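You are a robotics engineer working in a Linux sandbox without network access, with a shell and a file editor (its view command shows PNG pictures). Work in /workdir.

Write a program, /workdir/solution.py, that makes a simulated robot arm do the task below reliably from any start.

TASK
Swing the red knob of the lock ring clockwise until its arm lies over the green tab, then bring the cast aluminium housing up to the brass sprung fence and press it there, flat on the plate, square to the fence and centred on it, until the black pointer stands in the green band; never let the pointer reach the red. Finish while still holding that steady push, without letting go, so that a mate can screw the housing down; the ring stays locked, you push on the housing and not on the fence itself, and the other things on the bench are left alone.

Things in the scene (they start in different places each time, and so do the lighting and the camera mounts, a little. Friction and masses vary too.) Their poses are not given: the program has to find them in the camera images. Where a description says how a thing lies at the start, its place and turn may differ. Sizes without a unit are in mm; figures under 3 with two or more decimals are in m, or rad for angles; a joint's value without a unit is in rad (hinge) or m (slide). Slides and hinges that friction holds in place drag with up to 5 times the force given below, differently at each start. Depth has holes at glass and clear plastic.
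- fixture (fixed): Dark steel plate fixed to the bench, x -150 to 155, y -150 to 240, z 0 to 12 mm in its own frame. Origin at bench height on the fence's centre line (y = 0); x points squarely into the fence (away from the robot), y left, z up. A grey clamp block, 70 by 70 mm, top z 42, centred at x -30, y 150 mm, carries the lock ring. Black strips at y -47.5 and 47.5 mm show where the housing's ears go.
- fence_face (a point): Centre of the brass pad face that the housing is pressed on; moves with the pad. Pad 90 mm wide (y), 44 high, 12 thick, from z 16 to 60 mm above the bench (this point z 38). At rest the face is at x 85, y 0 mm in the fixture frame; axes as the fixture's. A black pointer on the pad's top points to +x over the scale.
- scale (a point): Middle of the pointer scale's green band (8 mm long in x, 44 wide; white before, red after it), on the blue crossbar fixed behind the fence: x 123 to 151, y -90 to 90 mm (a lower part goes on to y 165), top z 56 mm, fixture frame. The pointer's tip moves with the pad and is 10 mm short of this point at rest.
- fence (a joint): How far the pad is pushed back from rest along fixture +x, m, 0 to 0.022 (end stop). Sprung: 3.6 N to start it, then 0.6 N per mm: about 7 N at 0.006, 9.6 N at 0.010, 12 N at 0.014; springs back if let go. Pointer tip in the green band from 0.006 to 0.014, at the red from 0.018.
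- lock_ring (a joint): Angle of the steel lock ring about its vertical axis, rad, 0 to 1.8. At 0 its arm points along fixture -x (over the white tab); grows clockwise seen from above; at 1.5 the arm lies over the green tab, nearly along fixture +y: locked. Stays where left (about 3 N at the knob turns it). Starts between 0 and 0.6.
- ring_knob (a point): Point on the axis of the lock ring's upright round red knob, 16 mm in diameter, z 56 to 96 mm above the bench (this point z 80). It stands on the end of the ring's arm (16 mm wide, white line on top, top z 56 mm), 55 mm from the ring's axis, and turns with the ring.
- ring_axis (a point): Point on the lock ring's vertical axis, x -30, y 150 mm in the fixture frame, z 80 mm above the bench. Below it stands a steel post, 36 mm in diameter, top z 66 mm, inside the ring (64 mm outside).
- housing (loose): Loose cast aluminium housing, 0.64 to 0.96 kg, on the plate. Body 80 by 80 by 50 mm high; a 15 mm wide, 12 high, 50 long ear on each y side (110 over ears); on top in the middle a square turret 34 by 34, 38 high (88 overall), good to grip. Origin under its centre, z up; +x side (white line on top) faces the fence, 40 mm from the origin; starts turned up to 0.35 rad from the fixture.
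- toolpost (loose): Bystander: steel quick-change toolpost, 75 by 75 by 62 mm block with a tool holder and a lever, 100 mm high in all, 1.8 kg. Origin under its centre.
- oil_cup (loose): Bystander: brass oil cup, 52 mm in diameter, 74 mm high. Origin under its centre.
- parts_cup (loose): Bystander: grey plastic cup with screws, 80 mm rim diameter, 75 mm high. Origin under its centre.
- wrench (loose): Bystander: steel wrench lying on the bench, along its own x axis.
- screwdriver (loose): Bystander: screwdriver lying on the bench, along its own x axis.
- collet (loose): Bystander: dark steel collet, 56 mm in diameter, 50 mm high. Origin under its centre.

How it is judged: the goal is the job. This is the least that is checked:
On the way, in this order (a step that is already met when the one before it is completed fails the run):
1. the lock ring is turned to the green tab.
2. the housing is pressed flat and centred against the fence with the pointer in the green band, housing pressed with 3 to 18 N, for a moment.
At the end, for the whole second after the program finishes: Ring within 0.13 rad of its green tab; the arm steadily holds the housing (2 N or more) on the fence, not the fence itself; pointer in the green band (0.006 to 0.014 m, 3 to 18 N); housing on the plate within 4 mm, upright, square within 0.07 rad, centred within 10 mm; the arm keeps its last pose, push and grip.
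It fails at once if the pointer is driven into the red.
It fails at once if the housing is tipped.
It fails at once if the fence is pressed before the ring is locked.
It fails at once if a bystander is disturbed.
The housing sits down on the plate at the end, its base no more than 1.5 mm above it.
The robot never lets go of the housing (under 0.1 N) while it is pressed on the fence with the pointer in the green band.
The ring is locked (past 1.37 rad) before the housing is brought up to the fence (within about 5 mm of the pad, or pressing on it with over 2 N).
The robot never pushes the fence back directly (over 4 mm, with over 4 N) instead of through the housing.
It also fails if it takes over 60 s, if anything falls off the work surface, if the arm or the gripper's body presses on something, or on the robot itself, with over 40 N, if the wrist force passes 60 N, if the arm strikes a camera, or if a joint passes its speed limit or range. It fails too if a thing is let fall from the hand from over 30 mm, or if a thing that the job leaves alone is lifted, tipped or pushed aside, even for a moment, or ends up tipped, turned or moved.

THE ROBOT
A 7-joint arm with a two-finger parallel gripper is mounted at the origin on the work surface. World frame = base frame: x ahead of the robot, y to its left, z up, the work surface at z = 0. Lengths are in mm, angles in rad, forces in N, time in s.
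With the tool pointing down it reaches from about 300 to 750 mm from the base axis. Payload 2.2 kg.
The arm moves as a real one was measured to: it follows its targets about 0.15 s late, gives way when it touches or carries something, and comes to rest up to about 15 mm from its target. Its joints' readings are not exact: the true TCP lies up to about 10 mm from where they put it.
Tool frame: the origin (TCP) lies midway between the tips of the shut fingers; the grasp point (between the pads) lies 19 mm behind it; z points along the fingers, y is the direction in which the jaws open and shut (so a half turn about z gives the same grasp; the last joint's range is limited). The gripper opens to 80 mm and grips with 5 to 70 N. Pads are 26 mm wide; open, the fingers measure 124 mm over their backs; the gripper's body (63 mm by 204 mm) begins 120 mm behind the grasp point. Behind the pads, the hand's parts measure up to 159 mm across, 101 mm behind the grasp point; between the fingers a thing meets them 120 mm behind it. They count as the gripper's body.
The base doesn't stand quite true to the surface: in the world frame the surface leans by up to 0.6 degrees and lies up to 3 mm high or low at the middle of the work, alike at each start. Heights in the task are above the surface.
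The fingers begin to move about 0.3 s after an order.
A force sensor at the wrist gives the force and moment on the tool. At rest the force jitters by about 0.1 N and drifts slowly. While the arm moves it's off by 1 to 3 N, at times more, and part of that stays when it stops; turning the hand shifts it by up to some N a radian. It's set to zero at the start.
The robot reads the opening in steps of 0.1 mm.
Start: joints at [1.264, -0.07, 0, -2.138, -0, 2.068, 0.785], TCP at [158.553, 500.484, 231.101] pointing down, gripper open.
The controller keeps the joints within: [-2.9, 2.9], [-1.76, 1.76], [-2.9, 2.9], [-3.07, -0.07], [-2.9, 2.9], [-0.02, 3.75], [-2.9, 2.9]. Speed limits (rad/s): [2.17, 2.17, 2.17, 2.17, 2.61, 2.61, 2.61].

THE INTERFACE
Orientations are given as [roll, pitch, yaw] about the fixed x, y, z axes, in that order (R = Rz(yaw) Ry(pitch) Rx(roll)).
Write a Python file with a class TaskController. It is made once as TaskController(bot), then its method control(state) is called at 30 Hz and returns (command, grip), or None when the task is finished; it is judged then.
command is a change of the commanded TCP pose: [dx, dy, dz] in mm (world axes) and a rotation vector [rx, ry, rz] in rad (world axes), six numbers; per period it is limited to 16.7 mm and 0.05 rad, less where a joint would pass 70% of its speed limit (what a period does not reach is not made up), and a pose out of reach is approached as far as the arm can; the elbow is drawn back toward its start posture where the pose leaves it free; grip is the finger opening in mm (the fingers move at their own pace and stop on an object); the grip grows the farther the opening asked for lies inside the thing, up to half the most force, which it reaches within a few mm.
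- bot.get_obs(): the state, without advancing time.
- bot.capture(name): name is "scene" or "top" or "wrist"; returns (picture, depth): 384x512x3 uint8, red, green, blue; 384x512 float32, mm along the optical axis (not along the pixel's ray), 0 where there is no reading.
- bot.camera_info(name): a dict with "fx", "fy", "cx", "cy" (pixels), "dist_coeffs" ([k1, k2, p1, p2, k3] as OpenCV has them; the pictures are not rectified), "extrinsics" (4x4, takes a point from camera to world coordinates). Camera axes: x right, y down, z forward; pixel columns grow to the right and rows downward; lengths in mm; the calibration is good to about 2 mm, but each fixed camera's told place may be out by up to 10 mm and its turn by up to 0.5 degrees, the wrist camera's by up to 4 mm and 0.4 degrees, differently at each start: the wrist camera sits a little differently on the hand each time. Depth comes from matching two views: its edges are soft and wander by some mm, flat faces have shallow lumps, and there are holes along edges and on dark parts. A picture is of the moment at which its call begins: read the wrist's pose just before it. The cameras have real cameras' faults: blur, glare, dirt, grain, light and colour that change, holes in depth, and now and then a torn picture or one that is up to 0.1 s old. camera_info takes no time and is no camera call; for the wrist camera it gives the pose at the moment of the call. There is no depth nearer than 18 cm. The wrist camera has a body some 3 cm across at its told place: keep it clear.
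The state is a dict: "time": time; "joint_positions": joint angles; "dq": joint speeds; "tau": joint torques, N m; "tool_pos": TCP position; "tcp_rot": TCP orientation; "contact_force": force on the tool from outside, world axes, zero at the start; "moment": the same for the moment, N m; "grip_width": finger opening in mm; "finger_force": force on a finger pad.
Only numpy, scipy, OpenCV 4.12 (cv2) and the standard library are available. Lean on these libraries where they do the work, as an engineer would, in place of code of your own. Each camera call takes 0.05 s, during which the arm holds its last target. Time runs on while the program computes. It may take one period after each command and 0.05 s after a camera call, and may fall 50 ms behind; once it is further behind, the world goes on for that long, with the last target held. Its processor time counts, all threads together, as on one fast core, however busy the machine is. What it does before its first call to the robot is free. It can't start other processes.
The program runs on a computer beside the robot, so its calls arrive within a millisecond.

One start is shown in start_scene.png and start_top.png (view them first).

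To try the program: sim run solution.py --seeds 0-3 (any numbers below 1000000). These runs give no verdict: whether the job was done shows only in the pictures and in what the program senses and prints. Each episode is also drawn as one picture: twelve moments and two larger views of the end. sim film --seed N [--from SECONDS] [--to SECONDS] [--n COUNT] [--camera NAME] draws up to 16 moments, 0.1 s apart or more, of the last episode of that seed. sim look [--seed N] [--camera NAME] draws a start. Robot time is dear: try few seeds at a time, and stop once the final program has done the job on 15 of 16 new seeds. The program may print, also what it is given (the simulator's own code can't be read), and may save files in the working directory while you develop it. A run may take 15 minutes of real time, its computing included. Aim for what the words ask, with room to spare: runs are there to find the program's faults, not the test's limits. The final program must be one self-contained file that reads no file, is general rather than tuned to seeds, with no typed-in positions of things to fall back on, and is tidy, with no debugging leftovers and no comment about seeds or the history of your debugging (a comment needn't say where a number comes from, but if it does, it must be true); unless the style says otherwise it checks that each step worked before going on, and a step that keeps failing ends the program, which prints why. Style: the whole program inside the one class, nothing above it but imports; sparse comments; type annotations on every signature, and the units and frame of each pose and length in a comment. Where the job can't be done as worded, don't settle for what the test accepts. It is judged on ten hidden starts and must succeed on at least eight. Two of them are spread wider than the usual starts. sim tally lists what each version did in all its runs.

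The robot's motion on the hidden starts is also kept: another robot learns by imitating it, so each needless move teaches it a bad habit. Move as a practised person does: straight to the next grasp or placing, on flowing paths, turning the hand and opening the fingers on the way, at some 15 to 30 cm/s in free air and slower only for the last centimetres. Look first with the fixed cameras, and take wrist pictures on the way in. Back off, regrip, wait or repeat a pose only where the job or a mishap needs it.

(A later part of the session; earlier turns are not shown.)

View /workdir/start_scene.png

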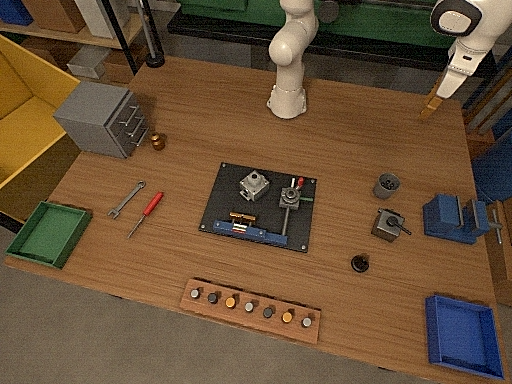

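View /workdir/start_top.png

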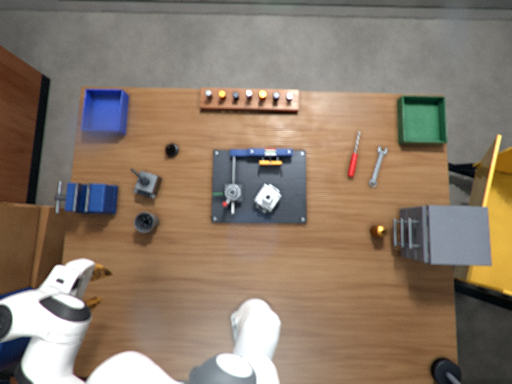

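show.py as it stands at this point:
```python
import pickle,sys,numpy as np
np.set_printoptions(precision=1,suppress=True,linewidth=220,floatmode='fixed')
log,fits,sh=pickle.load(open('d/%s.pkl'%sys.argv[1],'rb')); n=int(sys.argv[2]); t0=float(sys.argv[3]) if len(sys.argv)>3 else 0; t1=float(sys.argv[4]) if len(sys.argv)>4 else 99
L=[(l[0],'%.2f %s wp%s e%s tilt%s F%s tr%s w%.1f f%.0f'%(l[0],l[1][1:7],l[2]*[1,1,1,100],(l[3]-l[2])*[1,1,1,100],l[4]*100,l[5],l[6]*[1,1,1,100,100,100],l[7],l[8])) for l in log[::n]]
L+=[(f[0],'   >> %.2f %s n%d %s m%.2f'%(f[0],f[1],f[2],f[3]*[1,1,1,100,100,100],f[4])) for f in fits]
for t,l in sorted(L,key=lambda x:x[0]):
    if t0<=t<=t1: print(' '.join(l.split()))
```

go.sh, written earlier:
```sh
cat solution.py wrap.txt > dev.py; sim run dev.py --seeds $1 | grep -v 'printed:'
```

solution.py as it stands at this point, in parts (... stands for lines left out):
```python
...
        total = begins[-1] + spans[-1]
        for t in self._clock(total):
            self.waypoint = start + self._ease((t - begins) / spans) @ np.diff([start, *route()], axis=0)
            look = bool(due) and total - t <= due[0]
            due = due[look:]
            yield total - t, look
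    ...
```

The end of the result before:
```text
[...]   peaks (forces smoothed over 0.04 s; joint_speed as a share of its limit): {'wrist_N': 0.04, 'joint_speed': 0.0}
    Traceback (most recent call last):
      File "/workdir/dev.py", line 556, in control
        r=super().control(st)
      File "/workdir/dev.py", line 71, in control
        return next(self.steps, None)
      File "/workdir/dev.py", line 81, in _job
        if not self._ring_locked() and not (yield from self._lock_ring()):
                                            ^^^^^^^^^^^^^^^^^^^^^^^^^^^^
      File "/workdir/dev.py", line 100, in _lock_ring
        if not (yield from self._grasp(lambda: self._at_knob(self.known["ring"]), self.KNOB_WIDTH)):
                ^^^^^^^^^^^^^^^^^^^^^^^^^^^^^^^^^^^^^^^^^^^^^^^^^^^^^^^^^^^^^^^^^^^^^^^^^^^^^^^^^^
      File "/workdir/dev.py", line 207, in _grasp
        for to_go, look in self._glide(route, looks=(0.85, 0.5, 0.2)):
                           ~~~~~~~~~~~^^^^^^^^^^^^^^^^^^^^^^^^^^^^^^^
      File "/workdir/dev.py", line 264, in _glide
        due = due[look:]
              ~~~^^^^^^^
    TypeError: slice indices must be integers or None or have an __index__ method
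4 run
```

```bash
cd /workdir; sed -i 's/look = bool(due) and total - t <= due\[0\]/look = bool(due and total - t <= due[0])/' solution.py; sh go.sh 2; python3 show.py $(ls -t d | head -1 | sed s/.pkl//) 3
```

```text
seed 2: ran (19.61 s, 0.33 s of it while the program computed)
  peaks (forces smoothed over 0.04 s; joint_speed as a share of its limit): {'wrist_N': 13.96, 'joint_speed': 0.5}
    Holding: ring at 1.50 rad, fence back 8.9 mm
    r_578_-17 T 17.1 after: ('8.5', array([52.93,  0.78, 11.34, -0.37, -3.15, -4.92])) F [-7.18 -0.52  4.08] seat [46.01 -0.43 71.91  0.  ] h0 [-60.22 -10.8    0.44]
seed 2 drawn, picture: /workdir/pics/film_41_2.png
1 run
0.07 grasp wp[-505.0 423.5 231.8 146.4] e[-0.2 0.1 0.0 0.0] tilt[-0.7 -0.8] F[-0.1 0.1 0.1] tr[-0.0 0.0 0.0 0.0 -0.0 -0.0] w80.5 f0
>> 0.07 fix n7254 [578.2 -17.5 5.7 0.0 -0.8 -19.9] m0.65
>> 0.07 ring n30 [-30.0 150.0 0.0 0.0 0.0 -18.1] m0.75
>> 0.07 hou n841 [-59.3 -11.7 12.0 0.0 0.0 38.1] m0.65
>> 0.07 hou n841 [-59.3 -11.7 12.0 0.0 0.0 45.1] m0.65
>> 0.07 hou n841 [-58.5 -11.7 12.0 0.0 0.0 179.1] m0.60
>> 0.07 hou n841 [-58.5 -11.6 12.0 0.0 0.0 206.4] m0.61
>> 0.07 fix n9348 [563.9 -11.6 -7.6 0.8 -0.7 -20.2] m0.67
>> 0.07 ring n34 [-30.0 150.0 0.0 0.0 0.0 -25.6] m0.70
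>> 0.07 hou n1008 [-58.1 -10.9 12.0 0.0 0.0 38.0] m0.68
>> 0.07 hou n1008 [-58.1 -10.6 12.0 0.0 0.0 42.6] m0.68
>> 0.07 hou n1008 [-58.5 -10.5 12.0 0.0 0.0 190.3] m0.62
>> 0.07 hou n1008 [-59.2 -9.2 12.0 0.0 0.0 201.5] m0.63
0.53 grasp wp[-502.3 421.8 231.2 146.4] e[-2.9 1.8 0.7 0.1] tilt[-0.7 -0.8] F[-0.0 -0.1 0.0] tr[ 0.1 -0.0 -0.0 0.1 -0.1 -0.0] w80.5 f0
0.62 grasp wp[-496.4 418.2 229.7 146.2] e[-8.8 5.3 2.0 0.2] tilt[-0.7 -0.8] F[0.1 0.2 0.2] tr[ 0.5 -0.4 -0.1 0.2 -0.2 -0.0] w80.5 f0
0.72 grasp wp[-487.5 412.6 227.6 146.0] e[-17.2 9.7 2.9 0.4] tilt[-0.7 -1.1] F[-0.9 0.1 0.5] tr[ 1.4 -1.1 -0.2 0.3 -0.4 -0.0] w80.5 f0
0.82 grasp wp[-475.5 405.1 224.7 145.7] e[-23.4 13.4 2.9 -0.2] tilt[-0.6 -1.7] F[-0.7 0.6 0.8] tr[ 2.4 -1.9 -0.2 0.5 -0.5 0.0] w74.3 f0
0.93 grasp wp[-460.7 396.0 221.1 145.3] e[-26.2 16.0 3.1 -0.7] tilt[-0.4 -2.4] F[-0.9 0.3 0.6] tr[ 3.1 -2.4 -0.0 0.7 -0.6 0.1] w64.8 f0
1.02 grasp wp[-443.4 385.2 216.9 144.8] e[-27.8 18.5 4.1 -0.9] tilt[-0.4 -2.5] F[-0.1 0.3 0.7] tr[ 3.4 -2.8 0.1 0.9 -0.7 0.2] w54.8 f0
1.12 grasp wp[-423.9 373.1 212.2 144.3] e[-29.9 20.4 5.5 -0.9] tilt[-0.5 -2.5] F[-0.2 0.3 0.5] tr[ 3.5 -3.0 0.2 1.0 -0.7 0.3] w46.1 f0
1.23 grasp wp[-402.3 359.7 207.0 143.7] e[-32.8 22.0 6.8 -0.8] tilt[-0.6 -2.3] F[-0.9 -0.8 0.4] tr[ 3.5 -3.1 0.2 1.1 -0.8 0.4] w44.2 f0
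1.32 grasp wp[-379.0 345.3 201.4 143.1] e[-35.7 23.2 7.9 -0.7] tilt[-0.6 -2.1] F[-0.5 -0.7 -0.6] tr[ 3.6 -3.2 0.2 1.2 -0.8 0.4] w44.0 f0
1.43 grasp wp[-354.5 330.0 195.4 142.4] e[-37.8 24.0 8.6 -0.7] tilt[-0.7 -1.9] F[-0.1 -0.7 -1.2] tr[ 3.6 -3.3 0.2 1.2 -0.8 0.5] w44.0 f0
1.52 grasp wp[-329.0 314.2 189.3 141.8] e[-39.3 24.5 9.1 -0.6] tilt[-0.8 -1.7] F[ 0.3 0.5 -1.4] tr[ 3.6 -3.3 0.2 1.3 -0.9 0.5] w44.0 f0
1.62 grasp wp[-303.1 298.1 183.0 141.1] e[-40.3 24.5 9.5 -0.6] tilt[-0.9 -1.4] F[ 0.3 -0.1 -0.8] tr[ 3.6 -3.3 0.2 1.3 -0.9 0.6] w44.0 f0
1.73 grasp wp[-276.9 281.9 176.7 140.4] e[-40.9 24.2 9.8 -0.6] tilt[-0.9 -1.0] F[ 0.4 -0.4 -1.1] tr[ 3.6 -3.3 0.2 1.3 -0.9 0.6] w44.0 f0
1.82 grasp wp[-251.1 265.8 170.4 139.7] e[-41.6 23.1 10.9 -0.6] tilt[-1.0 -0.5] F[ 0.8 0.5 -1.2] tr[ 3.6 -3.2 0.2 1.3 -0.9 0.6] w44.0 f0
1.93 grasp wp[-225.9 250.2 164.4 139.0] e[-42.2 21.3 12.7 -0.5] tilt[-1.0 0.2] F[-1.5 -0.8 0.5] tr[ 3.7 -3.1 0.2 1.3 -1.0 0.7] w44.0 f0
2.02 grasp wp[-201.8 235.2 158.5 138.4] e[-41.7 19.5 13.8 -0.5] tilt[-0.7 0.7] F[-0.8 0.9 0.1] tr[ 3.7 -3.0 0.1 1.3 -1.0 0.7] w44.0 f0
2.12 grasp wp[-179.0 221.1 153.0 137.8] e[-40.7 16.7 12.7 -0.3] tilt[-0.2 1.0] F[-0.3 0.2 -0.3] tr[ 3.9 -2.9 -0.0 1.3 -1.0 0.7] w44.0 f0
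2.23 grasp wp[-158.1 208.1 148.0 137.2] e[-38.9 13.1 10.9 0.0] tilt[0.4 0.8] F[-0.4 0.6 -0.9] tr[ 4.0 -2.6 -0.1 1.3 -1.0 0.8] w44.0 f0
2.33 grasp wp[-139.3 196.4 143.4 136.7] e[-35.7 10.4 10.3 0.2] tilt[0.9 0.6] F[ 0.2 0.0 -0.6] tr[ 4.2 -2.3 -0.2 1.2 -1.0 0.8] w44.0 f0
2.42 grasp wp[-122.8 186.2 139.5 136.3] e[-32.0 8.6 9.9 0.3] tilt[1.1 0.5] F[-0.5 0.7 0.6] tr[ 4.4 -1.9 -0.3 1.2 -0.9 0.8] w44.0 f0
2.52 grasp wp[-109.0 177.6 136.1 135.9] e[-27.7 6.8 8.9 0.3] tilt[1.0 0.5] F[ 0.2 -0.7 0.5] tr[ 4.6 -1.5 -0.5 1.2 -0.8 0.8] w44.0 f0
2.62 grasp wp[-98.0 170.8 132.6 135.6] e[-22.9 4.7 8.1 0.2] tilt[0.9 0.4] F[ 0.3 -0.6 0.1] tr[ 4.8 -0.9 -0.6 1.2 -0.8 0.9] w44.0 f0
>> 2.66 fix n13462 [575.1 -25.9 3.1 -0.3 -3.4 -21.6] m0.68
>> 2.66 ring n355 [-30.0 150.0 0.0 0.0 0.0 -17.2] m0.61
2.77 grasp wp[-87.5 163.1 123.2 137.4] e[-17.6 6.9 11.5 -1.0] tilt[-1.0 0.4] F[ 0.9 0.0 -0.8] tr[ 4.8 -0.2 -0.7 1.2 -0.7 0.9] w44.0 f0
2.88 grasp wp[-84.5 160.3 114.8 138.8] e[-13.4 7.0 15.7 -2.1] tilt[-1.3 0.2] F[-0.5 1.0 0.5] tr[ 4.9 0.3 -0.9 1.2 -0.8 1.0] w44.0 f0
2.98 grasp wp[-84.1 159.7 105.5 139.4] e[-5.9 0.9 17.5 -1.8] tilt[-0.9 -0.1] F[ 0.6 -0.7 0.5] tr[ 4.9 0.9 -1.4 1.2 -0.8 1.1] w44.0 f0
>> 3.01 fix n14823 [575.0 -26.0 2.6 -0.3 -3.4 -21.6] m0.68
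>> 3.01 ring n506 [-30.0 150.0 0.0 0.0 0.0 -18.7] m0.66
3.12 grasp wp[-84.1 159.9 91.3 139.0] e[ 0.5 -5.3 18.5 -0.2] tilt[-0.6 -0.5] F[ 0.6 -0.8 -0.4] tr[ 4.6 2.0 -1.6 1.2 -0.8 1.1] w44.0 f0
3.23 grasp wp[-84.1 160.1 83.1 138.6] e[ 0.4 -3.4 18.6 0.6] tilt[-0.6 -0.6] F[ 0.6 -0.7 0.6] tr[ 4.4 2.9 -1.9 1.3 -0.9 1.1] w44.0 f0
>> 3.29 fix n15652 [574.6 -25.6 2.6 -0.3 -3.4 -21.6] m0.69
>> 3.29 ring n611 [-30.0 150.0 0.0 0.0 0.0 -16.4] m0.71
3.38 grasp wp[-84.1 159.8 74.8 139.1] e[-0.9 0.4 10.9 0.2] tilt[-0.6 -0.6] F[-0.4 -0.1 0.4] tr[ 4.4 3.3 -2.0 1.4 -0.9 1.0] w44.0 f0
3.48 grasp wp[-84.2 159.3 73.0 140.0] e[-0.3 1.0 4.5 -0.9] tilt[-0.5 -0.8] F[-0.4 -0.1 -0.2] tr[ 4.4 3.3 -1.2 1.5 -1.1 1.0] w44.0 f0
3.58 grasp wp[-84.2 159.1 73.0 140.4] e[ 0.7 0.9 -0.4 -1.0] tilt[-0.4 -0.8] F[-0.4 -0.1 0.0] tr[ 4.2 3.2 0.0 1.7 -1.2 1.1] w44.0 f0
3.67 grasp wp[-84.3 159.0 73.0 140.6] e[ 1.5 0.6 -2.0 -0.6] tilt[-0.3 -0.6] F[-1.1 -1.0 0.3] tr[ 3.8 3.2 1.3 1.9 -1.3 1.1] w44.0 f0
3.77 grasp wp[-84.3 159.0 73.0 140.7] e[ 2.4 0.7 -2.0 -0.4] tilt[-0.2 -0.4] F[-1.0 -0.4 0.6] tr[ 3.1 3.3 2.3 2.0 -1.4 1.1] w40.6 f0
3.88 grasp wp[-84.3 159.0 73.0 140.7] e[ 2.6 1.1 -2.1 -0.2] tilt[-0.2 -0.1] F[-0.8 -0.3 0.4] tr[ 2.2 3.2 3.1 2.1 -1.5 1.2] w31.5 f0
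3.98 grasp wp[-84.3 159.0 73.0 140.7] e[ 2.5 1.9 -1.5 -0.2] tilt[-0.2 0.1] F[-0.7 -0.3 0.4] tr[ 1.4 2.9 3.7 2.0 -1.6 1.2] w21.7 f0
4.08 lock_r wp[-84.3 159.0 73.0 140.6] e[ 0.3 2.5 -1.6 0.2] tilt[-0.4 0.4] F[ 1.6 -3.5 -2.1] tr[ 0.9 2.3 4.1 1.9 -1.7 1.2] w13.0 f35
4.17 lock_r wp[-84.1 160.1 73.0 138.5] e[ 0.2 1.3 -1.5 2.1] tilt[-0.3 0.6] F[-0.8 0.5 -2.5] tr[ 0.5 1.7 4.6 1.8 -1.7 1.1] w13.0 f35
4.28 lock_r wp[-83.6 162.5 73.0 134.1] e[-0.3 -1.0 -1.5 6.5] tilt[-0.4 0.7] F[ 0.0 0.3 -2.3] tr[ 0.3 1.2 5.1 1.5 -1.8 1.0] w13.0 f35
4.38 lock_r wp[-82.6 166.0 73.0 127.5] e[-1.3 -4.5 -1.5 12.6] tilt[-0.4 0.8] F[ 0.1 -0.9 -2.5] tr[ 0.3 1.1 5.5 1.3 -1.8 0.8] w13.0 f35
4.47 lock_r wp[-81.0 170.5 73.0 118.9] e[-2.9 -8.7 -1.5 18.0] tilt[-0.4 0.9] F[ 0.4 -2.3 -2.2] tr[ 0.7 1.5 5.9 1.1 -1.9 0.6] w13.0 f35
4.58 lock_r wp[-78.7 175.6 73.0 108.6] e[ -5.0 -12.2 -1.3 22.4] tilt[-0.1 1.0] F[ 3.3 -2.4 -8.3] tr[ 1.7 2.3 6.3 1.0 -1.9 0.5] w13.0 f35
4.67 lock_r wp[-75.4 181.0 73.0 97.1] e[ -7.7 -14.8 -1.1 26.0] tilt[0.4 1.0] F[ 3.2 -3.2 -8.7] tr[ 3.3 3.0 6.6 0.8 -1.8 0.4] w13.0 f35
4.78 lock_r wp[-71.2 186.4 73.0 84.7] e[-10.2 -15.1 -1.1 28.6] tilt[0.7 1.1] F[ 0.6 -3.4 -8.1] tr[ 4.9 3.8 6.9 0.7 -1.7 0.4] w13.0 f35
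4.88 lock_r wp[-66.2 191.4 73.0 71.9] e[-12.4 -13.5 -1.1 30.2] tilt[1.1 1.2] F[-2.5 -4.3 -6.0] tr[ 6.4 4.5 7.2 0.6 -1.4 0.3] w13.0 f35
4.97 lock_r wp[-60.7 195.6 73.0 59.2] e[-14.5 -11.9 -1.0 30.8] tilt[1.2 1.0] F[-4.7 -4.5 -8.1] tr[ 7.9 5.0 7.4 0.5 -1.2 0.3] w13.0 f35
5.08 lock_r wp[-54.9 199.0 73.0 47.1] e[-16.1 -9.8 -1.1 30.6] tilt[1.0 0.5] F[-5.4 -3.3 -7.8] tr[ 9.5 5.4 7.7 0.5 -0.9 0.2] w13.0 f35
5.17 lock_r wp[-49.3 201.5 73.0 35.9] e[-16.6 -7.2 -1.2 29.4] tilt[0.7 0.0] F[-6.7 -3.6 -7.5] tr[11.1 5.6 8.0 0.6 -0.8 0.2] w13.0 f35
5.28 lock_r wp[-44.2 203.1 73.0 26.1] e[-16.2 -4.5 -1.3 26.9] tilt[ 0.2 -0.2] F[-7.3 -2.4 -6.2] tr[12.8 5.6 8.3 0.7 -0.7 0.1] w13.0 f35
5.38 lock_r wp[-39.9 204.1 73.0 18.1] e[-14.8 -2.1 -1.4 23.5] tilt[-0.3 -0.2] F[-9.2 -1.6 -6.9] tr[14.4 5.6 8.7 0.8 -0.8 0.0] w13.0 f35
5.47 lock_r wp[-36.6 204.6 73.0 12.1] e[-12.4 -0.1 -1.5 19.4] tilt[-0.7 -0.1] F[-8.8 -2.2 -6.6] tr[15.9 5.4 9.1 0.9 -0.9 -0.1] w13.0 f35
5.58 lock_r wp[-34.6 204.8 73.0 8.4] e[-9.3 1.3 -1.6 14.7] tilt[-0.8 -0.1] F[-9.9 -1.3 -6.1] tr[17.1 5.2 9.5 1.0 -1.2 -0.2] w13.0 f35
5.67 lock_r wp[-33.9 204.9 73.0 7.1] e[-5.9 2.2 -1.6 9.5] tilt[-0.9 -0.2] F[-8.9 -2.1 -6.7] tr[18.0 4.9 10.0 1.0 -1.4 -0.4] w13.0 f35
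5.78 lock_r wp[-33.9 204.9 73.0 7.1] e[-3.2 2.7 -1.7 5.2] tilt[-0.8 -0.3] F[-9.2 -2.8 -5.7] tr[18.5 4.6 10.5 1.1 -1.7 -0.8] w13.0 f35
5.88 lock_r wp[-33.9 204.9 73.0 7.1] e[-1.8 2.8 -1.7 2.9] tilt[-0.7 -0.3] F[-8.9 -1.9 -7.1] tr[18.8 4.4 11.1 1.1 -1.9 -1.2] w13.0 f35
5.97 lock_r wp[-33.9 204.9 73.0 7.1] e[-1.3 2.8 -1.7 1.8] tilt[-0.7 -0.3] F[-9.0 -0.5 -8.3] tr[19.0 4.4 11.6 1.2 -2.2 -1.6] w13.0 f35
>> 6.04 fix n15344 [573.3 -21.7 2.6 -0.5 -3.4 -21.5] m0.70
>> 6.04 ring n328 [ -30.0 150.0 0.0 0.0 0.0 -146.4] m0.72
6.12 releas wp[-33.9 204.9 73.0 7.1] e[-0.2 1.3 -1.6 0.8] tilt[-0.7 -0.1] F[-8.2 -0.8 -8.6] tr[19.1 3.8 12.1 1.2 -2.4 -1.8] w13.0 f35
6.22 releas wp[-33.9 204.9 73.0 7.1] e[ 0.7 0.2 -1.5 0.5] tilt[-0.8 0.1] F[-8.0 -1.9 -7.9] tr[19.1 3.2 12.6 1.2 -2.6 -1.9] w13.0 f35
6.33 releas wp[-33.9 204.9 73.0 7.1] e[ 1.0 -0.2 -1.5 0.1] tilt[-0.9 0.2] F[-7.4 -3.2 -7.4] tr[19.0 2.8 13.0 1.1 -2.9 -1.9] w13.0 f35
6.42 releas wp[-33.9 204.9 73.0 7.1] e[ 1.4 -0.4 -1.4 -0.2] tilt[-0.9 0.3] F[-6.5 -3.1 -5.3] tr[18.7 2.7 13.5 1.0 -3.1 -1.9] w14.2 f5
6.53 grasp wp[-33.9 204.9 75.6 7.1] e[ 8.5 2.6 1.6 -0.2] tilt[0.5 0.8] F[ 0.0 -1.2 -0.2] tr[17.1 2.5 13.0 0.8 -3.1 -1.8] w22.2 f0
6.62 grasp wp[-33.9 204.9 83.0 7.1] e[15.4 6.3 0.8 -0.2] tilt[1.9 1.4] F[-0.3 -0.9 1.1] tr[13.5 1.8 11.0 0.6 -2.6 -1.8] w32.0 f0
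6.72 grasp wp[-33.9 204.9 93.7 7.1] e[16.4 7.2 -7.6 -0.1] tilt[2.4 1.4] F[-1.1 -0.4 -0.4] tr[10.1 1.1 9.7 0.4 -2.1 -1.8] w39.6 f0
6.83 grasp wp[-33.9 204.9 105.9 7.1] e[ 17.3 8.4 -16.2 -0.1] tilt[2.9 1.5] F[-0.2 -0.3 -0.2] tr[ 7.3 0.5 9.4 0.3 -1.7 -1.8] w44.2 f0
6.92 grasp wp[-34.0 203.5 117.3 7.3] e[ 17.5 10.5 -19.4 -0.2] tilt[3.3 1.6] F[-0.4 -0.5 0.3] tr[ 4.8 -0.2 9.5 0.2 -1.2 -1.8] w53.4 f0
7.03 grasp wp[-34.9 195.7 125.7 8.6] e[ 16.4 17.5 -15.3 -1.5] tilt[3.1 1.6] F[-0.7 0.4 -0.3] tr[ 2.4 -1.0 9.6 0.0 -0.8 -1.8] w60.7 f0
7.12 grasp wp[-36.6 181.5 129.8 11.1] e[15.7 28.3 -5.3 -3.8] tilt[2.6 1.4] F[0.0 0.7 1.1] tr[ 0.3 -2.1 9.2 -0.1 -0.4 -1.7] w61.9 f0
7.22 grasp wp[-38.8 161.8 130.0 14.4] e[15.9 37.9 4.6 -7.5] tilt[2.2 0.8] F[-0.7 0.8 1.6] tr[-1.2 -3.2 8.3 -0.1 -0.1 -1.6] w62.0 f0
7.33 grasp wp[-41.6 138.0 130.0 18.5] e[ 15.7 43.8 7.0 -10.6] tilt[1.5 0.2] F[-1.7 0.3 1.1] tr[-2.1 -3.8 7.6 -0.1 -0.0 -1.5] w62.0 f0
7.42 grasp wp[-44.6 111.4 130.0 23.0] e[ 13.8 45.5 4.2 -12.5] tilt[ 0.1 -0.7] F[-1.0 -1.6 -0.1] tr[-2.7 -4.2 7.3 -0.1 0.0 -1.5] w62.0 f0
7.53 grasp wp[-47.8 84.0 130.0 27.7] e[ 11.6 44.9 1.6 -13.6] tilt[-1.4 -1.3] F[0.1 0.5 0.7] tr[-3.0 -4.3 7.2 -0.1 -0.0 -1.4] w62.0 f0
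7.62 grasp wp[-50.8 57.4 130.0 32.2] e[ 9.6 42.3 1.4 -13.9] tilt[-2.6 -1.6] F[-0.3 -0.8 0.5] tr[-3.2 -4.4 7.1 -0.1 -0.1 -1.4] w62.0 f0
7.72 grasp wp[-53.6 33.3 130.0 36.3] e[ 8.0 37.6 2.6 -13.6] tilt[-3.0 -1.5] F[-0.9 -1.6 -1.0] tr[-3.3 -4.3 7.0 -0.0 -0.2 -1.4] w62.0 f0
7.83 grasp wp[-55.9 13.3 128.1 39.7] e[ 5.4 31.2 5.7 -12.6] tilt[-2.9 -1.1] F[-1.6 -2.3 1.2] tr[-3.4 -4.1 6.9 -0.0 -0.4 -1.3] w62.0 f0
>> 7.83 fix n18470 [574.3 -25.0 1.9 -1.0 -3.0 -21.3] m0.70
>> 7.83 ring n552 [ -30.0 150.0 0.0 0.0 0.0 -150.1] m0.67
>> 7.83 hou n3539 [-60.2 -11.0 12.0 0.0 0.0 43.7] m0.67
7.97 grasp wp[-59.0 -6.1 119.6 42.9] e[ 1.5 20.6 14.9 -10.5] tilt[-2.5 -0.2] F[-1.5 -2.5 0.9] tr[-3.2 -3.5 6.6 -0.0 -0.5 -1.3] w62.0 f0
8.07 grasp wp[-59.9 -10.9 111.1 43.7] e[-1.2 12.6 21.1 -7.9] tilt[-2.2 0.0] F[-1.6 -0.2 2.2] tr[-2.8 -3.0 5.9 -0.1 -0.6 -1.1] w62.0 f0
8.18 grasp wp[-60.1 -11.0 101.4 43.7] e[-4.1 0.3 23.5 -5.4] tilt[-2.0 0.1] F[-0.6 -2.2 0.6] tr[-2.0 -2.0 4.7 -0.1 -0.9 -0.8] w62.0 f0
>> 8.18 fix n17412 [574.4 -26.2 1.6 -1.2 -3.0 -21.4] m0.70
>> 8.18 ring n457 [ -30.0 150.0 0.0 0.0 0.0 -148.7] m0.64
>> 8.18 hou n4096 [-60.4 -10.4 12.0 0.0 0.0 42.6] m0.69
8.32 grasp wp[-60.3 -10.7 86.8 43.1] e[-7.3 -5.3 26.0 -2.8] tilt[-1.4 0.1] F[-1.2 -1.1 0.0] tr[-0.9 -0.9 3.9 -0.2 -1.1 -0.5] w62.0 f0
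8.43 grasp wp[-60.4 -10.5 78.7 42.8] e[-7.3 -3.0 26.0 -1.8] tilt[-0.8 -0.0] F[-0.1 -1.1 1.0] tr[ 0.4 -0.2 2.5 -0.2 -1.2 -0.2] w62.0 f0
>> 8.49 fix n18281 [573.8 -25.4 1.7 -1.0 -2.9 -21.4] m0.72
>> 8.49 ring n331 [ -30.0 150.0 0.0 0.0 0.0 -149.5] m0.61
>> 8.49 hou n4607 [-60.2 -10.8 12.0 0.0 0.0 44.3] m0.71
8.57 grasp wp[-60.3 -10.6 71.2 43.1] e[-6.3 -1.0 15.7 -1.4] tilt[-0.4 -0.8] F[-0.7 -0.8 -0.9] tr[ 1.7 0.1 1.4 -0.1 -1.3 0.0] w62.0 f0
8.68 grasp wp[-60.3 -10.7 70.0 43.8] e[-5.0 -1.4 7.4 -1.9] tilt[-0.2 -1.3] F[-0.6 -0.1 0.0] tr[ 2.9 0.2 1.4 0.1 -1.4 0.2] w62.0 f0
8.78 grasp wp[-60.2 -10.8 70.0 44.1] e[-3.8 -2.1 1.7 -1.7] tilt[-0.0 -1.5] F[-0.2 -0.4 0.4] tr[ 4.2 0.6 1.8 0.5 -1.5 0.6] w62.0 f0
8.88 grasp wp[-60.2 -10.8 70.0 44.2] e[-2.8 -2.3 -0.1 -1.2] tilt[ 0.2 -1.4] F[-0.1 -0.1 0.6] tr[ 5.3 1.1 2.5 0.9 -1.6 0.9] w62.0 f0
8.97 grasp wp[-60.2 -10.8 70.0 44.2] e[-1.4 -1.8 0.7 -0.6] tilt[ 0.4 -1.0] F[-0.1 -0.2 0.9] tr[ 6.0 1.6 2.7 1.2 -1.6 1.0] w55.8 f0
9.07 grasp wp[-60.2 -10.8 70.0 44.2] e[ 0.2 -1.1 1.8 -0.2] tilt[ 0.6 -0.5] F[-0.4 -0.2 1.2] tr[ 6.2 1.9 2.5 1.4 -1.5 1.1] w46.2 f0
9.18 grasp wp[-60.2 -10.8 70.0 44.3] e[ 1.1 -0.4 2.4 0.0] tilt[ 0.7 -0.1] F[-0.1 -0.1 1.0] tr[ 6.0 2.2 1.9 1.5 -1.3 1.1] w36.3 f0
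9.28 carry_ wp[-60.2 -10.8 70.7 44.3] e[1.1 0.1 1.7 0.1] tilt[0.7 0.1] F[-0.5 -0.4 1.9] tr[ 5.7 2.2 1.2 1.6 -1.1 1.0] w32.0 f35
9.38 carry_ wp[-60.2 -10.8 73.7 44.3] e[ 1.1 0.1 -1.4 0.1] tilt[0.6 0.2] F[-1.5 -0.7 3.4] tr[ 5.4 2.3 0.7 1.6 -0.9 1.0] w32.0 f35
9.47 carry_ wp[-60.2 -10.8 77.9 44.3] e[ 1.2 0.1 -5.6 0.1] tilt[0.6 0.3] F[-1.9 -0.8 2.7] tr[ 5.0 2.3 0.7 1.5 -0.7 1.0] w32.0 f35
9.57 carry_ wp[-58.2 -10.6 81.0 43.3] e[-0.6 0.0 -8.6 1.0] tilt[0.7 0.3] F[-1.3 -1.0 -1.3] tr[ 4.7 2.3 1.4 1.5 -0.5 0.9] w32.0 f35
9.68 carry_ wp[-52.4 -9.9 81.5 40.6] e[-6.1 -0.4 -8.8 3.7] tilt[0.7 0.4] F[-0.7 -0.1 -6.6] tr[ 4.5 2.3 2.8 1.4 -0.3 0.8] w32.0 f35
9.78 carry_ wp[-43.2 -8.9 80.9 36.4] e[-14.0 -1.0 -7.5 7.9] tilt[0.9 0.5] F[-1.6 -0.3 -7.9] tr[ 5.0 2.2 4.3 1.4 -0.1 0.6] w32.0 f35
9.88 carry_ wp[-31.5 -7.6 80.2 31.0] e[-20.4 -2.1 -4.1 12.2] tilt[1.4 0.6] F[-2.0 0.2 -7.7] tr[5.8 2.0 5.3 1.4 0.1 0.5] w32.0 f35
9.97 carry_ wp[-18.1 -6.1 79.4 24.9] e[-24.2 -3.1 -0.0 14.8] tilt[1.8 0.6] F[-1.1 -0.7 -6.2] tr[6.6 2.0 5.5 1.4 0.3 0.4] w32.0 f35
10.07 carry_ wp[-4.3 -4.5 78.5 18.5] e[-25.3 -3.6 2.8 16.2] tilt[2.0 0.5] F[-1.0 -0.6 -6.2] tr[7.3 2.0 5.4 1.4 0.5 0.3] w32.0 f35
>> 10.14 fix n21415 [573.9 -24.6 1.1 -1.0 -3.1 -21.4] m0.74
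>> 10.14 hou n3571 [-20.7 -7.9 21.7 -0.2 -0.7 30.3] m0.69
10.22 carry_ wp[15.0 -2.4 77.5 9.8] e[-22.7 -3.7 2.9 16.2] tilt[1.9 0.3] F[-0.4 -0.6 -6.6] tr[7.5 2.0 5.3 1.4 0.7 0.3] w32.0 f35
10.32 carry_ wp[25.4 -1.4 77.4 5.3] e[-20.6 -3.5 0.2 15.9] tilt[1.6 0.1] F[-0.5 -0.7 -8.4] tr[7.4 2.1 5.3 1.5 0.8 0.2] w32.0 f35
10.43 carry_ wp[32.7 -0.6 77.2 2.1] e[-15.6 -2.6 -1.9 12.9] tilt[ 1.3 -0.1] F[-1.0 -0.3 -7.7] tr[7.3 2.2 5.5 1.5 1.0 0.1] w32.0 f35
>> 10.49 fix n20748 [573.1 -23.9 0.3 -1.2 -3.0 -21.7] m0.70
>> 10.49 hou n3584 [25.5 -2.3 14.8 -0.1 -0.5 11.2] m0.69
10.57 carry_ wp[36.7 -0.3 77.3 0.4] e[-1.7 -1.1 -2.9 7.6] tilt[ 1.2 -0.1] F[ 0.4 0.6 -7.7] tr[ 6.5 2.4 6.1 1.6 1.2 -0.0] w32.0 f35
10.68 set_do wp[36.9 -0.4 75.5 0.4] e[ 4.3 -0.7 -1.8 5.2] tilt[ 0.9 -0.2] F[ 0.7 0.6 -7.6] tr[ 4.2 2.9 6.9 1.8 1.4 -0.3] w32.0 f35
10.78 set_do wp[37.0 -0.4 73.7 0.5] e[ 5.1 -0.5 -1.1 3.6] tilt[ 0.4 -0.3] F[ 0.3 0.2 -7.2] tr[ 1.8 3.4 7.8 1.9 1.5 -0.8] w32.0 f35
10.88 press wp[37.3 -0.4 73.7 0.5] e[ 4.0 -0.2 -1.5 2.7] tilt[ 0.1 -0.2] F[-0.7 -0.6 -3.2] tr[ 0.1 3.8 7.6 2.0 1.5 -1.4] w32.0 f35
10.97 press wp[38.3 -0.4 73.7 0.5] e[ 2.9 0.0 -1.5 2.0] tilt[ 0.1 -0.1] F[-0.3 -0.4 -2.1] tr[-1.3 4.1 7.5 2.1 1.5 -1.9] w32.0 f35
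11.07 press wp[39.9 -0.4 73.7 0.5] e[ 1.3 0.2 -1.5 1.4] tilt[0.0 0.0] F[-0.2 -0.5 -2.1] tr[-2.4 4.2 7.5 2.1 1.5 -2.4] w32.0 f35
11.18 press wp[42.0 -0.4 73.7 0.5] e[-0.8 0.3 -1.5 0.8] tilt[0.0 0.2] F[-0.1 -0.4 -2.3] tr[-3.1 4.3 7.4 2.0 1.5 -2.6] w32.0 f35
11.28 press wp[44.4 -0.4 73.7 0.5] e[-3.2 0.4 -1.5 0.4] tilt[-0.0 0.3] F[-0.4 -0.2 -2.5] tr[-3.4 4.2 7.4 2.0 1.6 -2.8] w32.0 f35
11.38 press wp[47.0 -0.4 73.7 0.5] e[-5.5 0.5 -1.4 0.0] tilt[-0.0 0.4] F[-0.3 -0.6 -4.1] tr[-3.1 4.0 7.2 1.9 1.6 -2.8] w32.0 f35
11.47 press wp[49.5 -0.4 73.7 0.5] e[-7.9 0.6 -1.2 -0.2] tilt[-0.1 0.6] F[-0.6 -0.5 -5.4] tr[-2.2 3.6 6.9 1.7 1.6 -2.7] w32.0 f35
11.57 press wp[51.8 -0.4 73.7 0.5] e[-9.9 0.8 -0.9 -0.4] tilt[-0.2 0.7] F[-1.0 -0.3 -6.1] tr[-0.7 3.1 6.4 1.5 1.6 -2.6] w32.0 f35
11.68 press wp[53.7 -0.4 73.7 0.5] e[-10.1 1.1 -0.8 -0.5] tilt[-0.3 0.8] F[-1.5 -0.3 -6.2] tr[ 1.1 2.4 6.0 1.3 1.6 -2.5] w32.0 f35
11.78 press wp[55.1 -0.4 73.7 0.5] e[-8.0 1.5 -0.9 -0.5] tilt[-0.3 0.8] F[-1.8 -0.0 -4.1] tr[ 2.7 1.7 5.7 1.0 1.5 -2.4] w32.0 f35
11.88 press wp[55.8 -0.4 73.7 0.5] e[-8.3 1.6 -0.9 -0.5] tilt[-1.1 0.8] F[-4.1 -0.5 -3.0] tr[ 4.3 0.8 5.6 0.8 1.3 -2.2] w32.0 f35
11.97 press wp[56.0 -0.4 73.7 0.5] e[-7.8 1.5 -0.7 -0.6] tilt[-1.6 0.8] F[-5.2 -0.4 -2.1] tr[ 6.1 -0.1 5.2 0.4 1.0 -2.1] w32.0 f35
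12.07 press wp[56.0 -0.4 73.7 0.5] e[-7.1 1.5 -0.5 -0.5] tilt[-1.8 0.7] F[-5.8 -0.3 -2.2] tr[ 8.0 -0.9 4.5 0.1 0.5 -1.9] w32.0 f35
12.18 press wp[56.0 -0.4 73.7 0.5] e[-6.3 1.4 -0.7 -0.2] tilt[-1.8 0.6] F[-6.3 0.1 -1.5] tr[ 9.8 -1.8 3.9 -0.2 -0.0 -1.8] w32.0 f35
12.28 press wp[56.0 -0.4 73.7 0.5] e[-5.8 1.5 -0.8 -0.0] tilt[-1.7 0.4] F[-6.7 -0.0 -0.7] tr[11.4 -2.6 3.3 -0.4 -0.5 -1.8] w32.0 f35
12.38 press wp[56.0 -0.4 73.7 0.5] e[-5.4 1.5 -0.9 0.0] tilt[-1.7 0.3] F[-7.0 0.5 -0.5] tr[12.9 -3.4 2.8 -0.6 -1.0 -1.8] w32.0 f35
12.47 press wp[56.0 -0.4 73.7 0.5] e[-5.1 1.4 -1.0 0.0] tilt[-1.7 0.2] F[-7.4 0.6 0.1] tr[14.3 -4.1 2.4 -0.8 -1.4 -1.8] w32.0 f35
12.57 press wp[56.0 -0.4 73.7 0.5] e[-4.9 1.3 -0.9 0.1] tilt[-1.6 0.2] F[-7.5 1.0 0.4] tr[15.6 -4.9 2.0 -1.0 -1.9 -1.8] w32.0 f35
>> 12.57 fix n17504 [573.5 -23.9 -0.1 -1.5 -3.1 -21.8] m0.68
>> 12.57 pad n995 [4.7 0.0 0.0 0.0 0.0 0.0] m0.77
>> 12.57 hou n2203 [49.3 1.4 12.3 -0.2 -0.4 1.4] m0.69
12.72 press wp[56.9 -0.4 73.7 0.5] e[-5.6 1.2 -0.8 0.1] tilt[-1.6 0.3] F[-7.7 1.2 0.9] tr[16.9 -5.6 1.7 -1.1 -2.4 -1.8] w32.0 f35
12.82 press wp[58.0 -0.4 73.7 0.5] e[-6.4 1.1 -0.7 0.1] tilt[-1.6 0.2] F[-8.5 1.4 1.4] tr[18.3 -6.2 1.4 -1.3 -2.8 -1.8] w32.0 f35
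12.93 press wp[59.0 -0.4 73.7 0.5] e[-6.7 0.9 -0.8 0.1] tilt[-1.5 0.1] F[-9.2 1.3 1.7] tr[19.7 -6.9 1.1 -1.4 -3.3 -1.8] w32.0 f35
13.03 press wp[59.8 -0.4 73.7 0.5] e[-6.3 0.7 -0.8 0.0] tilt[-1.4 0.0] F[-9.9 1.5 2.5] tr[21.1 -7.4 1.0 -1.5 -3.7 -1.8] w32.0 f35
13.12 press wp[60.0 -0.4 73.7 0.5] e[-5.3 0.6 -0.8 0.0] tilt[-1.3 0.0] F[-10.4 1.7 2.9] tr[22.5 -7.9 0.9 -1.6 -4.1 -1.8] w32.0 f35
13.22 press wp[60.0 -0.4 73.7 0.5] e[-4.4 0.4 -0.9 0.0] tilt[-1.2 -0.0] F[-11.0 1.6 3.1] tr[23.6 -8.3 0.8 -1.6 -4.4 -1.8] w32.0 f35
13.32 press wp[60.0 -0.4 73.7 0.5] e[-3.9 0.4 -0.9 0.0] tilt[-1.2 -0.0] F[-11.2 1.7 3.4] tr[24.7 -8.7 0.7 -1.7 -4.8 -1.8] w32.0 f35
13.43 press wp[60.0 -0.4 73.7 0.5] e[-3.7 0.3 -0.9 0.0] tilt[-1.2 -0.0] F[-11.4 1.7 3.4] tr[25.8 -9.0 0.7 -1.8 -5.1 -1.8] w32.0 f35
13.53 press wp[60.0 -0.4 73.7 0.5] e[-3.5 0.3 -0.9 0.0] tilt[-1.1 -0.1] F[-11.5 1.9 3.4] tr[26.8 -9.3 0.7 -1.8 -5.5 -1.8] w32.0 f35
13.62 press wp[60.0 -0.4 73.7 0.5] e[-3.2 0.2 -0.9 0.0] tilt[-1.1 -0.1] F[-11.8 1.7 3.7] tr[27.7 -9.6 0.6 -1.9 -5.8 -1.8] w32.0 f35
13.72 press wp[60.0 -0.4 73.7 0.5] e[-2.7 0.1 -1.0 -0.0] tilt[-0.9 -0.1] F[-12.1 1.8 3.5] tr[28.5 -9.8 0.6 -1.9 -6.1 -1.8] w32.0 f35
>> 13.76 fix n17002 [574.1 -23.4 -0.2 -1.4 -3.1 -21.7] m0.68
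>> 13.76 pad n1005 [10.9 0.0 0.0 0.0 0.0 0.0] m0.76
>> 13.76 hou n2163 [57.4 0.0 11.8 -0.7 -4.3 5.3] m0.69
13.88 press wp[60.0 -0.4 73.7 -1.1] e[-2.3 -0.5 -1.0 1.5] tilt[-0.7 -0.1] F[-12.4 1.9 3.7] tr[29.2 -9.9 0.6 -1.9 -6.3 -1.9] w32.0 f35
13.97 press wp[60.0 -0.4 73.7 -3.0] e[-2.1 -0.6 -1.0 3.1] tilt[-0.7 -0.1] F[-12.6 1.9 3.9] tr[ 29.8 -10.0 0.6 -1.9 -6.6 -2.0] w32.0 f35
14.07 press wp[60.0 -0.4 73.7 -4.4] e[-1.8 -0.7 -1.0 3.7] tilt[-0.6 -0.2] F[-12.6 1.7 4.2] tr[ 30.0 -10.0 0.6 -1.9 -6.7 -2.3] w32.1 f35
14.18 press wp[60.0 -0.4 73.7 -4.5] e[-1.5 -0.6 -1.0 2.8] tilt[-0.4 -0.2] F[-12.7 1.9 4.2] tr[30.0 -9.9 0.7 -1.9 -6.9 -2.7] w32.1 f35
14.28 press wp[60.0 -0.4 73.7 -4.5] e[-1.1 -0.3 -1.1 1.9] tilt[-0.3 -0.2] F[-13.0 1.9 3.9] tr[30.0 -9.9 0.7 -1.9 -7.0 -3.1] w32.1 f35
14.38 press wp[60.0 -0.4 73.7 -4.5] e[-1.0 -0.1 -1.1 1.3] tilt[-0.3 -0.2] F[-12.9 1.8 4.1] tr[30.0 -9.9 0.7 -1.8 -7.1 -3.4] w32.1 f35
14.47 press wp[60.0 -0.4 73.7 -4.5] e[-0.9 0.0 -1.1 0.9] tilt[-0.2 -0.2] F[-13.1 1.9 4.2] tr[ 30.0 -10.0 0.7 -1.8 -7.2 -3.6] w32.1 f35
14.57 press wp[60.0 -0.4 73.7 -4.5] e[-0.8 0.1 -1.1 0.5] tilt[-0.2 -0.2] F[-13.2 2.0 4.2] tr[ 30.0 -10.1 0.7 -1.8 -7.3 -3.8] w32.1 f35
14.68 press wp[60.0 -0.4 73.7 -4.5] e[-0.8 0.2 -1.1 0.3] tilt[-0.2 -0.2] F[-13.2 2.2 4.0] tr[ 30.0 -10.2 0.8 -1.7 -7.3 -3.9] w32.1 f35
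14.78 press wp[59.9 -0.4 73.7 -4.5] e[-0.7 0.1 -1.1 0.1] tilt[-0.1 -0.1] F[-13.3 2.2 4.3] tr[ 30.0 -10.3 0.8 -1.7 -7.4 -3.9] w32.1 f35
>> 14.78 fix n16792 [574.2 -22.7 -0.2 -1.4 -3.1 -21.8] m0.68
>> 14.78 pad n1116 [14.0 0.0 0.0 0.0 0.0 0.0] m0.70
>> 14.78 hou n2195 [58.9 0.3 11.7 -0.2 -2.9 -5.0] m0.71
14.93 press wp[59.0 -0.4 73.7 -3.3] e[ 0.3 -0.2 -1.1 -1.1] tilt[-0.1 -0.1] F[-13.6 2.2 4.6] tr[ 30.0 -10.4 0.9 -1.7 -7.4 -3.9] w32.1 f35
15.03 press wp[57.9 -0.4 73.7 -2.0] e[ 1.3 -0.3 -1.1 -2.3] tilt[-0.1 -0.1] F[-13.7 1.9 5.2] tr[ 30.0 -10.4 1.0 -1.6 -7.5 -3.8] w32.1 f35
15.12 press wp[56.9 -0.4 73.7 -0.7] e[ 2.4 -0.4 -1.2 -3.4] tilt[-0.1 -0.2] F[-13.7 1.7 5.7] tr[ 29.8 -10.3 1.2 -1.6 -7.5 -3.5] w32.1 f35
15.22 press wp[56.1 -0.4 73.7 0.2] e[ 3.2 -0.5 -1.2 -4.0] tilt[-0.0 -0.3] F[-13.5 1.4 5.6] tr[ 29.4 -10.1 1.4 -1.5 -7.5 -3.0] w32.1 f35
15.32 press wp[56.0 -0.4 73.7 0.4] e[ 3.5 -0.6 -1.2 -3.9] tilt[ 0.0 -0.5] F[-13.4 1.3 5.5] tr[28.6 -9.7 1.5 -1.4 -7.6 -2.2] w32.1 f35
15.43 press wp[56.0 -0.4 73.7 0.4] e[ 3.7 -0.8 -1.2 -3.4] tilt[ 0.1 -0.5] F[-13.0 0.9 5.5] tr[27.8 -9.3 1.6 -1.3 -7.6 -1.4] w32.1 f35
15.53 press wp[56.0 -0.4 73.7 0.4] e[ 3.9 -1.1 -1.3 -2.6] tilt[ 0.1 -0.5] F[-13.2 0.4 6.2] tr[26.8 -8.8 1.9 -1.2 -7.5 -0.6] w32.1 f35
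15.62 press wp[56.0 -0.4 73.7 0.4] e[ 4.0 -1.4 -1.4 -1.9] tilt[ 0.2 -0.4] F[-13.1 0.2 7.0] tr[25.7 -8.2 2.2 -1.1 -7.5 -0.0] w32.1 f35
15.72 press wp[56.0 -0.4 73.7 0.4] e[ 4.0 -1.5 -1.5 -1.3] tilt[ 0.2 -0.3] F[-12.8 0.1 6.9] tr[24.6 -7.5 2.5 -1.0 -7.5 0.4] w32.1 f35
15.82 press wp[56.0 -0.4 73.7 0.4] e[ 3.9 -1.4 -1.5 -1.0] tilt[ 0.3 -0.2] F[-12.0 0.1 6.3] tr[23.6 -6.8 2.7 -0.9 -7.4 0.8] w32.1 f35
15.93 press wp[56.0 -0.4 73.7 0.4] e[ 3.9 -1.4 -1.5 -0.8] tilt[ 0.4 -0.2] F[-11.3 -0.2 6.0] tr[22.5 -6.1 2.9 -0.8 -7.3 1.0] w32.0 f35
>> 15.96 fix n16946 [573.9 -22.7 -0.4 -1.4 -3.1 -21.8] m0.67
>> 15.96 pad n1070 [14.0 0.0 0.0 0.0 0.0 0.0] m0.73
>> 15.96 hou n2228 [61.4 -0.9 11.2 0.1 -5.4 4.6] m0.70
16.07 press wp[55.3 -0.4 73.7 -0.3] e[ 4.8 -1.3 -1.4 0.3] tilt[ 0.7 -0.2] F[-10.7 -0.3 5.3] tr[21.5 -5.5 3.1 -0.7 -7.2 1.2] w32.0 f35
16.18 press wp[54.3 -0.4 73.7 -1.5] e[ 5.8 -1.2 -1.4 1.5] tilt[ 0.8 -0.1] F[-9.9 -0.5 5.1] tr[20.3 -4.8 3.2 -0.7 -7.0 1.2] w32.0 f35
16.27 press wp[53.2 -0.4 73.7 -2.7] e[ 6.9 -1.2 -1.3 2.7] tilt[ 1.0 -0.1] F[-8.8 -0.7 4.9] tr[18.9 -4.1 3.2 -0.6 -6.7 1.0] w32.0 f35
16.38 press wp[52.3 -0.4 73.7 -3.7] e[ 6.9 -1.2 -1.3 3.8] tilt[ 1.0 -0.1] F[-8.1 -0.4 4.4] tr[17.4 -3.4 3.3 -0.5 -6.4 0.6] w32.0 f35
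16.48 press wp[52.0 -0.4 73.7 -4.2] e[ 5.8 -1.2 -1.3 4.2] tilt[ 1.0 -0.1] F[-7.5 -0.3 3.7] tr[16.0 -2.7 3.2 -0.3 -6.1 -0.1] w32.0 f35
16.57 press wp[52.0 -0.4 73.7 -4.2] e[ 4.5 -1.2 -1.3 3.8] tilt[ 1.0 -0.0] F[-7.0 -0.5 3.6] tr[14.8 -2.1 3.1 -0.2 -5.9 -1.1] w32.0 f35
16.68 press wp[52.0 -0.4 73.7 -4.2] e[ 3.3 -1.0 -1.3 3.2] tilt[ 0.9 -0.0] F[-7.2 -0.5 3.3] tr[13.9 -1.6 3.0 -0.1 -5.6 -2.0] w32.0 f35
16.77 press wp[52.0 -0.4 73.7 -4.2] e[ 2.6 -0.7 -1.2 2.4] tilt[0.9 0.0] F[-7.2 -0.7 3.5] tr[13.2 -1.2 2.9 -0.1 -5.4 -2.7] w32.1 f35
16.88 press wp[52.0 -0.4 73.7 -4.2] e[ 2.1 -0.4 -1.2 1.7] tilt[0.8 0.0] F[-7.1 -0.7 3.9] tr[12.6 -0.9 2.9 0.0 -5.1 -3.3] w32.1 f35
16.98 press wp[52.0 -0.4 73.7 -4.2] e[ 1.8 -0.1 -1.2 1.0] tilt[0.8 0.0] F[-7.0 -0.5 3.8] tr[12.0 -0.7 2.9 0.1 -4.9 -3.6] w32.1 f35
17.07 press wp[52.0 -0.4 73.7 -4.2] e[ 1.6 0.1 -1.2 0.4] tilt[0.8 0.1] F[-7.0 -0.2 3.8] tr[11.6 -0.6 2.8 0.1 -4.7 -3.8] w32.1 f35
>> 17.14 fix n16994 [573.6 -22.5 -0.1 -1.3 -3.0 -21.9] m0.67
>> 17.14 pad n1030 [8.9 0.0 0.0 0.0 0.0 0.0] m0.74
>> 17.14 hou n2276 [52.4 0.8 11.8 -0.5 -1.3 -2.9] m0.70
17.23 job wp[52.0 -0.4 73.7 -4.2] e[ 1.4 0.3 -1.2 -0.1] tilt[0.7 0.1] F[-7.3 -0.1 3.9] tr[11.4 -0.6 2.8 0.1 -4.6 -3.8] w32.1 f35
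17.32 job wp[52.0 -0.4 73.7 -4.2] e[ 1.3 0.3 -1.2 -0.2] tilt[0.7 0.1] F[-7.3 -0.2 3.9] tr[11.4 -0.6 2.8 0.1 -4.6 -3.8] w32.1 f35
17.43 job wp[52.0 -0.4 73.7 -4.2] e[ 1.3 0.4 -1.2 -0.2] tilt[0.7 0.1] F[-7.5 -0.4 3.8] tr[11.4 -0.6 2.8 0.1 -4.6 -3.8] w32.1 f35
17.52 job wp[52.0 -0.4 73.7 -4.2] e[ 1.3 0.4 -1.2 -0.3] tilt[0.7 0.1] F[-7.4 -0.4 3.8] tr[11.4 -0.6 2.8 0.1 -4.6 -3.8] w32.1 f35
17.62 job wp[52.0 -0.4 73.7 -4.2] e[ 1.3 0.4 -1.2 -0.3] tilt[0.7 0.1] F[-7.3 -0.4 3.9] tr[11.4 -0.6 2.8 0.1 -4.6 -3.8] w32.1 f35
17.73 job wp[52.0 -0.4 73.7 -4.2] e[ 1.3 0.4 -1.2 -0.3] tilt[0.7 0.1] F[-7.4 -0.4 3.9] tr[11.4 -0.6 2.8 0.1 -4.6 -3.8] w32.1 f35
17.82 job wp[52.0 -0.4 73.7 -4.2] e[ 1.3 0.4 -1.2 -0.3] tilt[0.7 0.1] F[-7.3 -0.3 3.8] tr[11.4 -0.6 2.8 0.1 -4.6 -3.8] w32.1 f35
17.93 job wp[52.0 -0.4 73.7 -4.2] e[ 1.3 0.4 -1.2 -0.3] tilt[0.7 0.1] F[-7.4 -0.5 3.9] tr[11.4 -0.6 2.8 0.1 -4.6 -3.8] w32.1 f35
18.02 job wp[52.0 -0.4 73.7 -4.2] e[ 1.3 0.5 -1.2 -0.3] tilt[0.7 0.1] F[-7.3 -0.5 3.9] tr[11.4 -0.6 2.8 0.1 -4.6 -3.8] w32.1 f35
18.12 job wp[52.0 -0.4 73.7 -4.2] e[ 1.3 0.4 -1.2 -0.3] tilt[0.7 0.1] F[-7.4 -0.5 4.0] tr[11.4 -0.6 2.8 0.1 -4.6 -3.8] w32.1 f35
18.23 job wp[52.0 -0.4 73.7 -4.2] e[ 1.3 0.5 -1.2 -0.3] tilt[0.7 0.1] F[-7.3 -0.6 4.0] tr[11.4 -0.6 2.8 0.1 -4.6 -3.8] w32.1 f35
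>> 18.26 fix n17128 [573.9 -22.7 -0.1 -1.3 -3.0 -21.6] m0.67
>> 18.26 pad n1060 [8.5 0.0 0.0 0.0 0.0 0.0] m0.74
>> 18.26 hou n2325 [52.9 0.8 11.3 -0.4 -3.2 -4.9] m0.71
```

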